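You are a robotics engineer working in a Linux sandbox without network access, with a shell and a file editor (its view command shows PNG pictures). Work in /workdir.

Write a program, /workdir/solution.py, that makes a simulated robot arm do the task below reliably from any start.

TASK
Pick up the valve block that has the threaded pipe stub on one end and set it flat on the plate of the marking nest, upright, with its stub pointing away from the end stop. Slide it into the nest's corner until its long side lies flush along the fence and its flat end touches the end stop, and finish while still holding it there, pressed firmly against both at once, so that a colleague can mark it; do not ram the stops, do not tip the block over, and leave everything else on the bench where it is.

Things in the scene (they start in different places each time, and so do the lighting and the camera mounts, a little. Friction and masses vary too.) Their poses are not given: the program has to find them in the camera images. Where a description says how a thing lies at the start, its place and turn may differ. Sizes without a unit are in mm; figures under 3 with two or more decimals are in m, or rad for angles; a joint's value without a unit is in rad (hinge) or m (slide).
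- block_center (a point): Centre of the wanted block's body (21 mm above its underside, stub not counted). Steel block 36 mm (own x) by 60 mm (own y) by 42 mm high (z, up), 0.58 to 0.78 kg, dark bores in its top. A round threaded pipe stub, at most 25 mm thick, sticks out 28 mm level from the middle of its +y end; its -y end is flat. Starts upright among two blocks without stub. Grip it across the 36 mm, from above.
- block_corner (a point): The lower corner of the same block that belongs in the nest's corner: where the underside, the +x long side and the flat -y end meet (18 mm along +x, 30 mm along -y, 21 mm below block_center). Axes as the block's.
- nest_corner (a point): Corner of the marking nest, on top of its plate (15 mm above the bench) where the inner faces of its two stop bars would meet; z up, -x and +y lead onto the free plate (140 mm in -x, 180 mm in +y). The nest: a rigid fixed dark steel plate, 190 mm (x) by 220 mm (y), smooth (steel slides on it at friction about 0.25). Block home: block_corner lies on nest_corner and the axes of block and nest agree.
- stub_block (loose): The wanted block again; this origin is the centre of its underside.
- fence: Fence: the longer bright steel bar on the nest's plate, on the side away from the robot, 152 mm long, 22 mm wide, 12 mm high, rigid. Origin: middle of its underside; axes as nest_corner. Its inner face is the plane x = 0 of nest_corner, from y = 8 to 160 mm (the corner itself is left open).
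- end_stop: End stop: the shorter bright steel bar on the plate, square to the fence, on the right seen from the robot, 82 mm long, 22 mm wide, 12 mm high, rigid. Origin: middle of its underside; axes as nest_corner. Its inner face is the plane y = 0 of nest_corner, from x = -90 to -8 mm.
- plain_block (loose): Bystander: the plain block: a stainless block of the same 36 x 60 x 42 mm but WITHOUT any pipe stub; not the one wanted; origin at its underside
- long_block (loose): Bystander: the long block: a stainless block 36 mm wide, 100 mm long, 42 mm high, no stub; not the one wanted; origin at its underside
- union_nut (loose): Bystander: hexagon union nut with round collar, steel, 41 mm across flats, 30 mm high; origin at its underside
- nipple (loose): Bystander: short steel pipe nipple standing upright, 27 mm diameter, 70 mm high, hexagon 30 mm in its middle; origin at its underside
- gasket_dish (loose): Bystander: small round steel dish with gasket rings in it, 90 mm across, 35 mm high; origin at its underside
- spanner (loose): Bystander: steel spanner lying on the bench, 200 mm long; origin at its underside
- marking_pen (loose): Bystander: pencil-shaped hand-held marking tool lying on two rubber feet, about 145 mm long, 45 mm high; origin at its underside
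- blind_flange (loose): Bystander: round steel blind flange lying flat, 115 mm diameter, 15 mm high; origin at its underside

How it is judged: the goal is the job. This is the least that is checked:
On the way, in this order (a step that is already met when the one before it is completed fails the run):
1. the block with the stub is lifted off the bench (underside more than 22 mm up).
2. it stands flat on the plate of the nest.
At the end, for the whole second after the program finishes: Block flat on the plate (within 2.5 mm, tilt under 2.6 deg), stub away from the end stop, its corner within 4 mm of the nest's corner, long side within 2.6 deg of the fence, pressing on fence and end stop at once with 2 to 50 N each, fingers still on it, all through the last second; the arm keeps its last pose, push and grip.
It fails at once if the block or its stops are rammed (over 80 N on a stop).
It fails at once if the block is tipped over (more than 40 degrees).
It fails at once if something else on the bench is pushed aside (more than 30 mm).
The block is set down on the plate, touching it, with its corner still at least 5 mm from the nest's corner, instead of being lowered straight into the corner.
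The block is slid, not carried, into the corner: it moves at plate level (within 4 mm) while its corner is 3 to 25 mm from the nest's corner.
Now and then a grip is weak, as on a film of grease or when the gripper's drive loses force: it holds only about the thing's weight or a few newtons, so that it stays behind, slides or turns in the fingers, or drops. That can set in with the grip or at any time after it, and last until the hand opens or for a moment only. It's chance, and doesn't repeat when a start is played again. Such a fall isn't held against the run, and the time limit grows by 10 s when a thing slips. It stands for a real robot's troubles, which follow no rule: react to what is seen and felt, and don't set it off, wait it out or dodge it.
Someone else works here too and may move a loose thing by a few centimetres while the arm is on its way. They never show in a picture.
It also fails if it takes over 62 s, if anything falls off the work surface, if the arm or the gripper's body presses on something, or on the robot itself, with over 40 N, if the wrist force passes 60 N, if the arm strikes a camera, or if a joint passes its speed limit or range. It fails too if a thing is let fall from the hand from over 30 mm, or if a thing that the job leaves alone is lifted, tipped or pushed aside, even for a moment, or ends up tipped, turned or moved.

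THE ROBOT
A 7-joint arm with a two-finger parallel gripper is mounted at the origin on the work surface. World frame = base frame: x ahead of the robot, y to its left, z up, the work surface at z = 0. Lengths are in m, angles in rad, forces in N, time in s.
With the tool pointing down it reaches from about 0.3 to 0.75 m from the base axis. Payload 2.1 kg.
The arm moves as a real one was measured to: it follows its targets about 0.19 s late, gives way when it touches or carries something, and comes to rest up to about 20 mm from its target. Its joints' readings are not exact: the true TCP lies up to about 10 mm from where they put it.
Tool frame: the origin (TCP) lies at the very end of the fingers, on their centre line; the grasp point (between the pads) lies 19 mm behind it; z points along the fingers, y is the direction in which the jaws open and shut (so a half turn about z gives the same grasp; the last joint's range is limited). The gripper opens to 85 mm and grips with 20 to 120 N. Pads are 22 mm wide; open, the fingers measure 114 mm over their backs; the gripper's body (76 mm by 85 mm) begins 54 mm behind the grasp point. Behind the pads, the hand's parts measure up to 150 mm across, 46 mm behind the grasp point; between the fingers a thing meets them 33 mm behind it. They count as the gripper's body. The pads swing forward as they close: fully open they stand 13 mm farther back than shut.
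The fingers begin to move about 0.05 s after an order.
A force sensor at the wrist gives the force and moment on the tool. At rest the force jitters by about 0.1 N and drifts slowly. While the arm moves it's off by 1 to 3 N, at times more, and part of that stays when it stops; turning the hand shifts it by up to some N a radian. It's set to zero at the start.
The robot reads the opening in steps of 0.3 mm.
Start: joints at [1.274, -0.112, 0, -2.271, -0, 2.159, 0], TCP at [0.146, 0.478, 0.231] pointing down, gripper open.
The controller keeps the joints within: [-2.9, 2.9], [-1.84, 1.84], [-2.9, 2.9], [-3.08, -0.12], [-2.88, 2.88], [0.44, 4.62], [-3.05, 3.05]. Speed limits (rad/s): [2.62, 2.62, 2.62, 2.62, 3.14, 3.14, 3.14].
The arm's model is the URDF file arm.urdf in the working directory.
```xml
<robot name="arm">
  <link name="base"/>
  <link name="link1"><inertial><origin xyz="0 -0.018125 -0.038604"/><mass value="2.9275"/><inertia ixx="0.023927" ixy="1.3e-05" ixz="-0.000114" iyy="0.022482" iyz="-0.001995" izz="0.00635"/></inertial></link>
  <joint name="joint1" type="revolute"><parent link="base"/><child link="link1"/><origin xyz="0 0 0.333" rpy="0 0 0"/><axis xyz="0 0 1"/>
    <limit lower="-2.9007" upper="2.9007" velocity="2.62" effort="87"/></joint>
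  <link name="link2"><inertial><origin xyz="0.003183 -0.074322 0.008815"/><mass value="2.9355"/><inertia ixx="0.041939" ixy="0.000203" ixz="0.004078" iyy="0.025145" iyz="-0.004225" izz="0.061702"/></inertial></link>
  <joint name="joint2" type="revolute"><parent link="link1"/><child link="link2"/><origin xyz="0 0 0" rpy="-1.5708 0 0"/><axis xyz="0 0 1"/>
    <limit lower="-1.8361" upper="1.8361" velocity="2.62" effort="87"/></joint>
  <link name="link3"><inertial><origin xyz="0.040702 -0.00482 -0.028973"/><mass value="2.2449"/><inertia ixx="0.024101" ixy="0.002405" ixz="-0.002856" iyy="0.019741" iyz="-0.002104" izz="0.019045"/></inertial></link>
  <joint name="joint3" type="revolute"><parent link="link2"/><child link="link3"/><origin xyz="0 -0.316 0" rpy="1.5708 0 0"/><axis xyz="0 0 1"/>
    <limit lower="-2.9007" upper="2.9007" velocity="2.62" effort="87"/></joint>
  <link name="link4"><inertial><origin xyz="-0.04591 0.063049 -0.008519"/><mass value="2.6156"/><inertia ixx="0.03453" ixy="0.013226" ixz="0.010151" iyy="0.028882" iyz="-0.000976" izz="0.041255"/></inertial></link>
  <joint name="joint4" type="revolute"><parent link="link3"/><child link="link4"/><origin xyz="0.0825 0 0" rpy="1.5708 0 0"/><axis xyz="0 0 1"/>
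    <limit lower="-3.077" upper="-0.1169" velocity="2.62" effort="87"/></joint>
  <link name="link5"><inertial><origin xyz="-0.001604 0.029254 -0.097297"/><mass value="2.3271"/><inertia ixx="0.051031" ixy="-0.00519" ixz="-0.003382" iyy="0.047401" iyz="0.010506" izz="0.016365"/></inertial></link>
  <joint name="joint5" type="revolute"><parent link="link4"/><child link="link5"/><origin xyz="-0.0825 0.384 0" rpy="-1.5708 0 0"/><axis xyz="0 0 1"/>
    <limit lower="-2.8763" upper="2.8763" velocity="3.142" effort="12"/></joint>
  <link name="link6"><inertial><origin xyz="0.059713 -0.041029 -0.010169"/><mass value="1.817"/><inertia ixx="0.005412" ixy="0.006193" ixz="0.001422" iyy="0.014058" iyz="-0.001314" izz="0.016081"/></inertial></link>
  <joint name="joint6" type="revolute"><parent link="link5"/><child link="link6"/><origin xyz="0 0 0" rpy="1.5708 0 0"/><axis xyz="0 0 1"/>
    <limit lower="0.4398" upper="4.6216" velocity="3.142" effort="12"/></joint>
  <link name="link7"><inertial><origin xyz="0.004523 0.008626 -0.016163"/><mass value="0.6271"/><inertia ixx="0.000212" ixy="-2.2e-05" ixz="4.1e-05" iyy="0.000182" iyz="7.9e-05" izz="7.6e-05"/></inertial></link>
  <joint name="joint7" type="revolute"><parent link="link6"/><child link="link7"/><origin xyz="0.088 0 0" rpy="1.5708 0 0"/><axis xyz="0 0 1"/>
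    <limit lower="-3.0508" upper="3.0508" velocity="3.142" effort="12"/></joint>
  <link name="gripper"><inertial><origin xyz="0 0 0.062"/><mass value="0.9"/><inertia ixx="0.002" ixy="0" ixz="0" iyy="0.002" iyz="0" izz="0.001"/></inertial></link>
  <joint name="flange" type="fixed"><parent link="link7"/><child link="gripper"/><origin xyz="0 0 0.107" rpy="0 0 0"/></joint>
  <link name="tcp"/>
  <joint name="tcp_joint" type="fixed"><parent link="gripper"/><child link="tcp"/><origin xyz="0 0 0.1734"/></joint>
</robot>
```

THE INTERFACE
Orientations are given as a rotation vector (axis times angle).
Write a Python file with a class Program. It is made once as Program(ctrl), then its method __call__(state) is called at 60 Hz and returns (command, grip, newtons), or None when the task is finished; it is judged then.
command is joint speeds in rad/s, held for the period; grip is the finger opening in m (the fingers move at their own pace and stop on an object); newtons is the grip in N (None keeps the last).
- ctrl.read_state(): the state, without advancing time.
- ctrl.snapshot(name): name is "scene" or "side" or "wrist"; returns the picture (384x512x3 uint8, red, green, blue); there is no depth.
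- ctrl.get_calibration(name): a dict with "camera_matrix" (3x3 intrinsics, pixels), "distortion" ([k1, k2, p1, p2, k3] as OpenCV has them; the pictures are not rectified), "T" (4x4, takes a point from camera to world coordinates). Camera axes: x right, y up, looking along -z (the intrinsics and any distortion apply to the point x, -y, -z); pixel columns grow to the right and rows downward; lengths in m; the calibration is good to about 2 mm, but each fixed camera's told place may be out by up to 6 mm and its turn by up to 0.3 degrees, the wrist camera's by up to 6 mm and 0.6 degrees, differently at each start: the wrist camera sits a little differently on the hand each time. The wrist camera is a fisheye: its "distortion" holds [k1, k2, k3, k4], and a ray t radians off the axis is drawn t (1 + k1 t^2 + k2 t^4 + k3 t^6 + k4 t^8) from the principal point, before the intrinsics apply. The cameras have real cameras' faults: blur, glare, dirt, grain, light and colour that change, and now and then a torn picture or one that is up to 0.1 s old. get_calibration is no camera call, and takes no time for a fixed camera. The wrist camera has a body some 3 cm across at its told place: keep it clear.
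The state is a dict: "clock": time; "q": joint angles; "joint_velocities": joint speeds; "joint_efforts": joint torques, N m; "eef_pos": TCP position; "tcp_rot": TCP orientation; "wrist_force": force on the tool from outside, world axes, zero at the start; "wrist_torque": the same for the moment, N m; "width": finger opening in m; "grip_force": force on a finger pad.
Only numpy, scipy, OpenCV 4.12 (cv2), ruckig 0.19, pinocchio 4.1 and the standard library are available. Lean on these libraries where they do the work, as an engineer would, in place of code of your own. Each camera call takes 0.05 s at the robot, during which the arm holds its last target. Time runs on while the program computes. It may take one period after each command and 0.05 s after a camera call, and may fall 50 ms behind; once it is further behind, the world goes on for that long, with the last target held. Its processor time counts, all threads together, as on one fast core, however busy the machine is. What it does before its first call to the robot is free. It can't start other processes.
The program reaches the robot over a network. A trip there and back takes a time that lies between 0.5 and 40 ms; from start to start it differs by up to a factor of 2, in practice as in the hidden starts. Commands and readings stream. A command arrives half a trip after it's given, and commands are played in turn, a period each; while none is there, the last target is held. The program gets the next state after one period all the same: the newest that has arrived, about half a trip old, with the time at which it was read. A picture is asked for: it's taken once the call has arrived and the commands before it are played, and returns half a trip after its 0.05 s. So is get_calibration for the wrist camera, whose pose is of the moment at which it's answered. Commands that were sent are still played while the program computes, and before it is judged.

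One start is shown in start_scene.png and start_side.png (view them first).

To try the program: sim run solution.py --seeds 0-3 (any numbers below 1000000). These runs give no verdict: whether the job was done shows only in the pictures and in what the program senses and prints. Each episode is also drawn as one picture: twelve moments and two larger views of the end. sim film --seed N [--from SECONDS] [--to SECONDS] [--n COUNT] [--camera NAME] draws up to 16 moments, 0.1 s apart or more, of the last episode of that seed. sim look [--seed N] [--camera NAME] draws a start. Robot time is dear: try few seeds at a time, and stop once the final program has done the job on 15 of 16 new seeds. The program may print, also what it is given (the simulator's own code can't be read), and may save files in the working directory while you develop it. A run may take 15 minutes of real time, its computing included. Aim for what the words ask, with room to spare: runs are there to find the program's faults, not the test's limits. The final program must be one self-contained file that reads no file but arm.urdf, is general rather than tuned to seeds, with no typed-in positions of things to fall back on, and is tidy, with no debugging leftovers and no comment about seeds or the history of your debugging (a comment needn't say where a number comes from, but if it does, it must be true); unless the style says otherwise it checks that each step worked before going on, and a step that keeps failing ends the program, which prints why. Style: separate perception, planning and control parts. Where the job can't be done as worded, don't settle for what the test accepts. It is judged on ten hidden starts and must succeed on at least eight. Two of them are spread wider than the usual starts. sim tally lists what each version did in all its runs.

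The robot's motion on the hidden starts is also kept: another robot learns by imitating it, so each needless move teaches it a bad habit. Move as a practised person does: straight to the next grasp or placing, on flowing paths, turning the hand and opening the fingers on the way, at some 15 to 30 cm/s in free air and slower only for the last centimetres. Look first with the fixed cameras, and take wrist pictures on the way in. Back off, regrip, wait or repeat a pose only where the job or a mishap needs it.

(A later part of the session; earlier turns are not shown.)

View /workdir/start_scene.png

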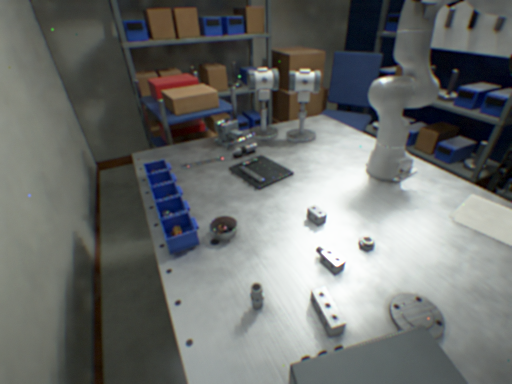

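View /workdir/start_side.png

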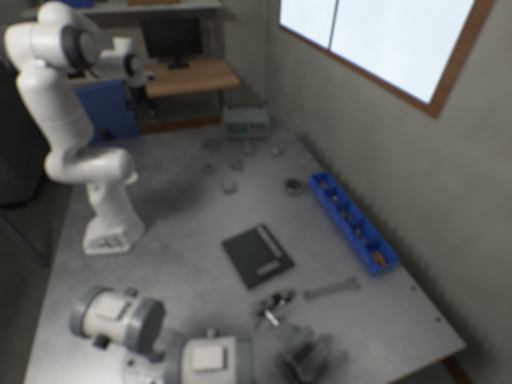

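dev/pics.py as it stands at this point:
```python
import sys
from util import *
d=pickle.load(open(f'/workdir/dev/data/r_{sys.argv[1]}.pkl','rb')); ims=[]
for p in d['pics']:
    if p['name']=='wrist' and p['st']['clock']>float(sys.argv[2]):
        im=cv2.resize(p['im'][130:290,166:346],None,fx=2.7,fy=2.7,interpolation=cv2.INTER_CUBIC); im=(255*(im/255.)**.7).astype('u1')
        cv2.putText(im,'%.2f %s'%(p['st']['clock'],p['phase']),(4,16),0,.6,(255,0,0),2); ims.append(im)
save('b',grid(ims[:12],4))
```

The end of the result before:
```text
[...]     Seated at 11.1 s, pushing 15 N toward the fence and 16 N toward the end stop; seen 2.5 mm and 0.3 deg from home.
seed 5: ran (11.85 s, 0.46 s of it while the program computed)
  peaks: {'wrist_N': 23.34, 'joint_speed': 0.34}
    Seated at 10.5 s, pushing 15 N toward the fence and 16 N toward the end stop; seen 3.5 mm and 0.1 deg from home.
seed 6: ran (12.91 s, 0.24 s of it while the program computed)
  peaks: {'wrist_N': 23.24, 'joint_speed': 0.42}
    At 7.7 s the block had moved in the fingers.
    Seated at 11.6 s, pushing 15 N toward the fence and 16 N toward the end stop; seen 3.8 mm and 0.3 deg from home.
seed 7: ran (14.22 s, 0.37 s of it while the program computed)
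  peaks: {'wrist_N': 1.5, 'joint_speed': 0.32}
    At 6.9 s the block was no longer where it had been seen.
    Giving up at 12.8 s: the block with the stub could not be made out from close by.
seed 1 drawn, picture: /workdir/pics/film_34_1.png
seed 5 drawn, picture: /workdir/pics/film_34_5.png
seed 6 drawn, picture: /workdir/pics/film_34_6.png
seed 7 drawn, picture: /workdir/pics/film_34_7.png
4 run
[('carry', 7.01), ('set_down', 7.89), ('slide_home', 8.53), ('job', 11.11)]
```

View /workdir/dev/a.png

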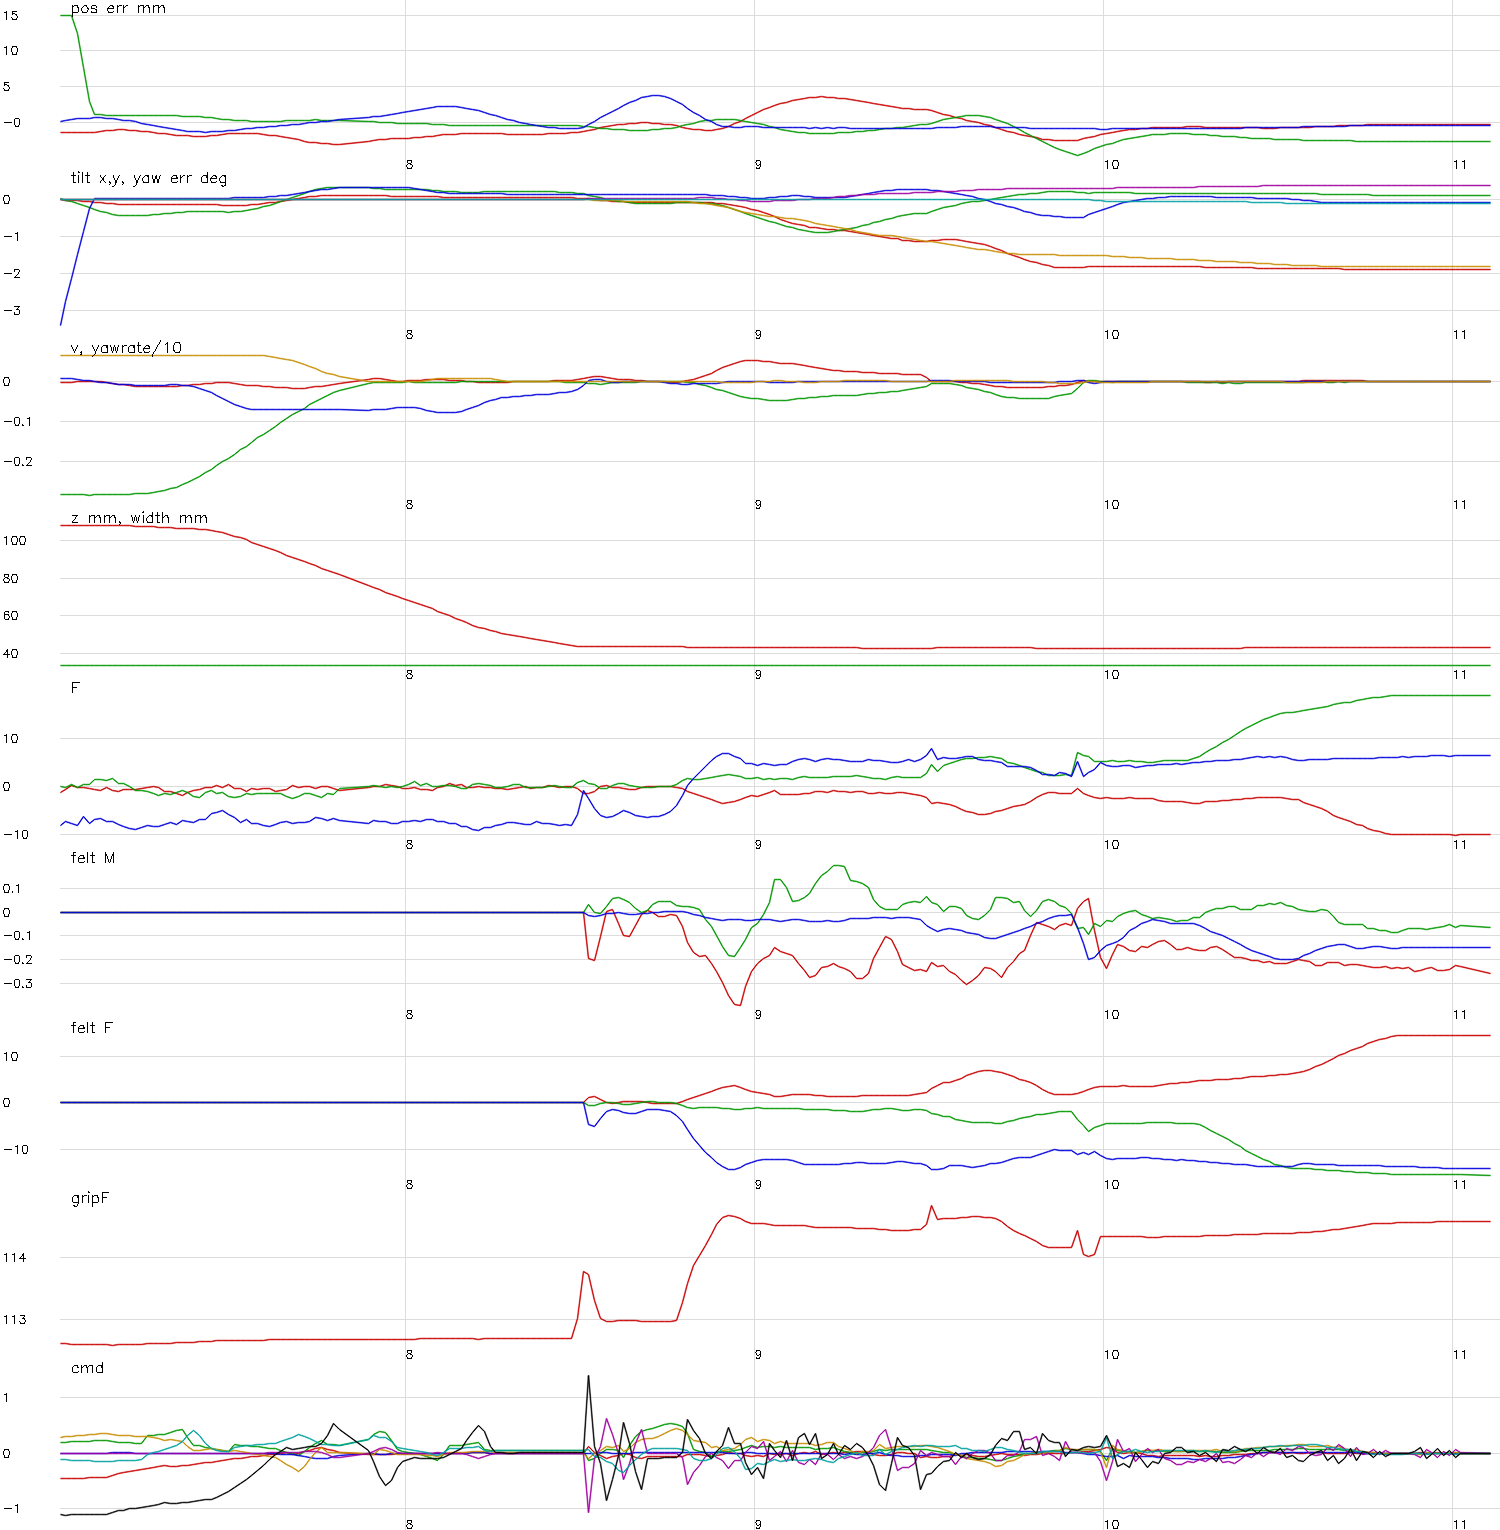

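```bash
cd /workdir/dev; python pl.py 7 | head -70; python pics.py 7 1.0; cp b.png c.png; python pics.py 6 3; python pl.py 6 | grep -v '^     '
```

View /workdir/dev/c.png

View /workdir/dev/b.png

```text
[('survey', 0.2), ('fly', 0.42), ('descend', 6.33), ('let_go', 6.93), ('fly', 7.58), ('job', 12.85)]
0.20 survey cpu 0.319 nest [ 595.2 -120.2   14.7  -11.2] grip None slip 0.0
      * [511.2 414.8  42.   90. ] 0.46 0.00 stub 0.23 -0.54
        [672.8 164.1  42.  144.8] 0.58 0.00 stub -0.43 -0.72
        [467.6 164.1  42.  170.3] 0.00 0.60 stub 0.00 0.00
1.28 reach cpu 0.017 nest [ 595.2 -120.2   14.7  -11.2] grip None slip 0.0
      * [511.2 414.8  42.   90. ] 0.31 0.00 stub 0.16 -0.36
        [672.8 164.1  42.  144.8] 0.58 0.00 stub -0.43 -0.72
        [467.6 164.1  42.  170.3] 0.00 0.60 stub 0.00 0.00
1.88 reach cpu 0.014 nest [ 595.2 -120.2   14.7  -11.2] grip None slip 0.0
      * [511.2 414.8  42.   90. ] 0.31 0.00 stub 0.16 -0.36
        [672.8 164.1  42.  144.8] 0.58 0.00 stub -0.43 -0.72
        [467.6 164.1  42.  170.3] 0.00 0.60 stub 0.00 0.00
        [ 482.   198.    42.  -123.7] 0.07 0.00 stub -0.08 -0.20
2.20 reach cpu 0.028 nest [ 595.2 -120.2   14.7  -11.2] grip None slip 0.0
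        [511.2 414.8  42.   90. ] 0.12 0.00 stub 0.06 -0.15
      * [672.8 164.1  42.  144.8] 0.58 0.00 stub -0.43 -0.72
        [467.6 164.1  42.  170.3] 0.00 0.60 stub 0.00 0.00
        [ 482.   198.    42.  -123.7] 0.07 0.00 stub -0.08 -0.20
3.05 reach cpu 0.015 nest [ 595.2 -120.2   14.7  -11.2] grip None slip 0.0
        [511.2 414.8  42.   90. ] 0.12 0.00 stub 0.06 -0.15
      * [672.8 164.1  42.  144.8] 0.58 0.00 stub -0.43 -0.72
        [470.9 166.9  42.  171.7] 0.00 1.43 stub 0.00 0.00
        [ 482.   198.    42.  -123.7] 0.03 0.00 stub -0.03 -0.08
4.12 reach cpu 0.018 nest [ 595.2 -120.2   14.7  -11.2] grip None slip 0.0
      * [516.6 415.9  42.   93.7] 0.62 0.00 stub 0.50 -0.82
        [679.  164.   42.  144.9] 0.87 0.00 stub -1.36 -1.42
        [473.8 164.2  42.  173. ] 0.00 2.18 stub 0.00 0.00
        [ 482.   198.    42.  -123.7] 0.01 0.00 stub -0.01 -0.03
        [681.  -23.4  42.   -5.3] 0.00 0.13 stub 0.00 0.00
5.07 reach cpu 0.027 nest [ 595.2 -120.2   14.7  -11.2] grip None slip 0.0
      * [517.1 415.9  42.   93.2] 1.42 0.00 stub 0.73 -1.33
        [679.  164.   42.  144.9] 0.87 0.00 stub -1.36 -1.42
        [473.8 164.2  42.  173. ] 0.00 2.18 stub 0.00 0.00
        [486.2 196.2  42.   72.9] 0.31 0.00 stub -0.53 -0.76
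        [681.  -23.4  42.   -5.3] 0.00 0.13 stub 0.00 0.00
5.67 reach cpu 0.019 nest [ 595.2 -120.2   14.7  -11.2] grip None slip 0.0
      * [519.3 417.3  42.   91.9] 2.30 0.00 stub 1.39 -2.00
        [673.2 169.1  42.  148.3] 0.89 0.00 stub -2.00 -2.00
        [479.9 170.5  42.  173.2] 0.48 2.18 stub 0.45 -1.00
        [486.2 196.2  42.   72.9] 0.31 0.00 stub -0.53 -0.76
        [681.  -23.4  42.   -5.3] 0.00 0.13 stub 0.00 0.00
6.33 reach cpu 0.039 nest [ 595.2 -120.2   14.7  -11.2] grip None slip 0.0
      * [524.1 414.8  49.3  90.3] 2.60 0.00 stub 1.25 -2.00
        [673.2 169.1  42.  148.3] 0.89 0.00 stub -2.00 -2.00
        [479.9 170.5  42.  173.2] 0.48 2.18 stub 0.45 -1.00
        [ 478.7  190.1   42.  -117.6] 0.31 0.00 stub -1.25 -1.34
        [681.  -23.4  42.   -5.3] 0.00 0.13 stub 0.00 0.00
6.93 descend cpu 0.011 nest [ 595.2 -120.2   14.7  -11.2] grip None slip 0.0
      * [524.1 414.8  49.3  90.3] 2.60 0.00 stub 1.25 -2.00
7.58 reach cpu 0.074 nest [ 595.2 -120.2   14.7  -11.2] grip None slip 0.0
      * [472.3 409.5  41.7  77.5] 2.69 0.00 stub 0.43 -2.00
        [673.2 169.1  42.  148.3] 0.89 0.00 stub -2.00 -2.00
        [479.9 170.5  42.  173.2] 0.48 2.18 stub 0.45 -1.00
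        [ 478.7  190.1   42.  -117.6] 0.31 0.00 stub -1.25 -1.34
        [681.  -23.4  42.   -5.3] 0.00 0.13 stub 0.00 0.00
        [406.3 475.5  41.7  48.8] 0.30 0.00 stub 0.00 -1.00
        [379.3 528.   41.7 139.4] 0.30 0.00 stub -0.87 -1.00
8.37 reach cpu 0.076 nest [ 595.2 -120.2   14.7  -11.2] grip None slip 0.0
      * [474.4 412.7  41.7  96.6] 2.69 0.00 stub -0.47 -2.00
        [673.2 169.1  42.  148.3] 0.89 0.00 stub -2.00 -2.00
        [479.9 170.5  42.  173.2] 0.48 2.18 stub 0.45 -1.00
        [ 474.8  189.9   41.7 -109. ] 0.36 0.00 stub -1.88 -2.00
        [681.  -23.4  42.   -5.3] 0.00 0.13 stub 0.00 0.00
        [406.3 475.5  41.7  48.8] 0.12 0.00 stub 0.00 -0.40
        [379.3 528.   41.7 139.4] 0.12 0.00 stub -0.35 -0.40
        [434.1 492.8  41.7 106.7] 0.30 0.00 stub -0.24 -0.47
8.72 reach cpu 0.040 nest [ 595.2 -120.2   14.7  -11.2] grip None slip 0.0
        [473.4 417.4  41.7 104.2] 2.69 0.00 stub -1.47 -2.00
        [673.2 169.1  42.  148.3] 0.89 0.00 stub -2.00 -2.00
[('survey', 0.19), ('fly', 0.4), ('descend', 2.93), ('close_hand', 3.61), ('lift', 3.95), ('carry', 4.33), ('set_down', 7.14), ('let_go', 7.67), ('descend', 8.19), ('close_hand', 8.57), ('slide_home', 8.93), ('job', 11.56)]
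0.19 survey cpu 0.328 nest [ 495.9 -335.2   15.    -4.9] grip None slip 0.0
1.73 reach cpu 0.026 nest [ 495.9 -335.2   15.    -4.9] grip None slip 0.0
2.33 reach cpu 0.017 nest [ 495.9 -335.2   15.    -4.9] grip None slip 0.0
2.93 reach cpu 0.045 nest [ 495.9 -335.2   15.    -4.9] grip None slip 0.0
3.21 descend cpu 0.023 nest [ 495.9 -335.2   15.    -4.9] grip None slip 0.0
3.95 close_hand cpu 0.020 nest [ 495.9 -335.2   20.    -4.9] grip [ -0.2   3.9 -24.1 -90. ] slip 0.0
7.14 look_at_nest cpu 0.027 nest [ 498.4 -341.1   19.4   -2.9] grip [ -0.2   3.9 -24.1 -90. ] slip 2.3399890841528417
8.19 reach cpu 0.023 nest [ 498.4 -341.1   19.4   -2.9] grip None slip 2.3399890841528417
8.93 close_hand cpu 0.034 nest [ 498.4 -341.1   19.4   -2.9] grip [  0.1   1.4 -25.8 -90. ] slip 2.3399890841528417
11.56 look_at_nest cpu 0.033 nest [ 497.6 -342.6   18.6   -3.1] grip [  0.1   1.4 -25.8 -90. ] slip 0.12935903838718388
cpu median 0.0
Exception ignored on flushing sys.stdout:
BrokenPipeError: [Errno 32] Broken pipe
```

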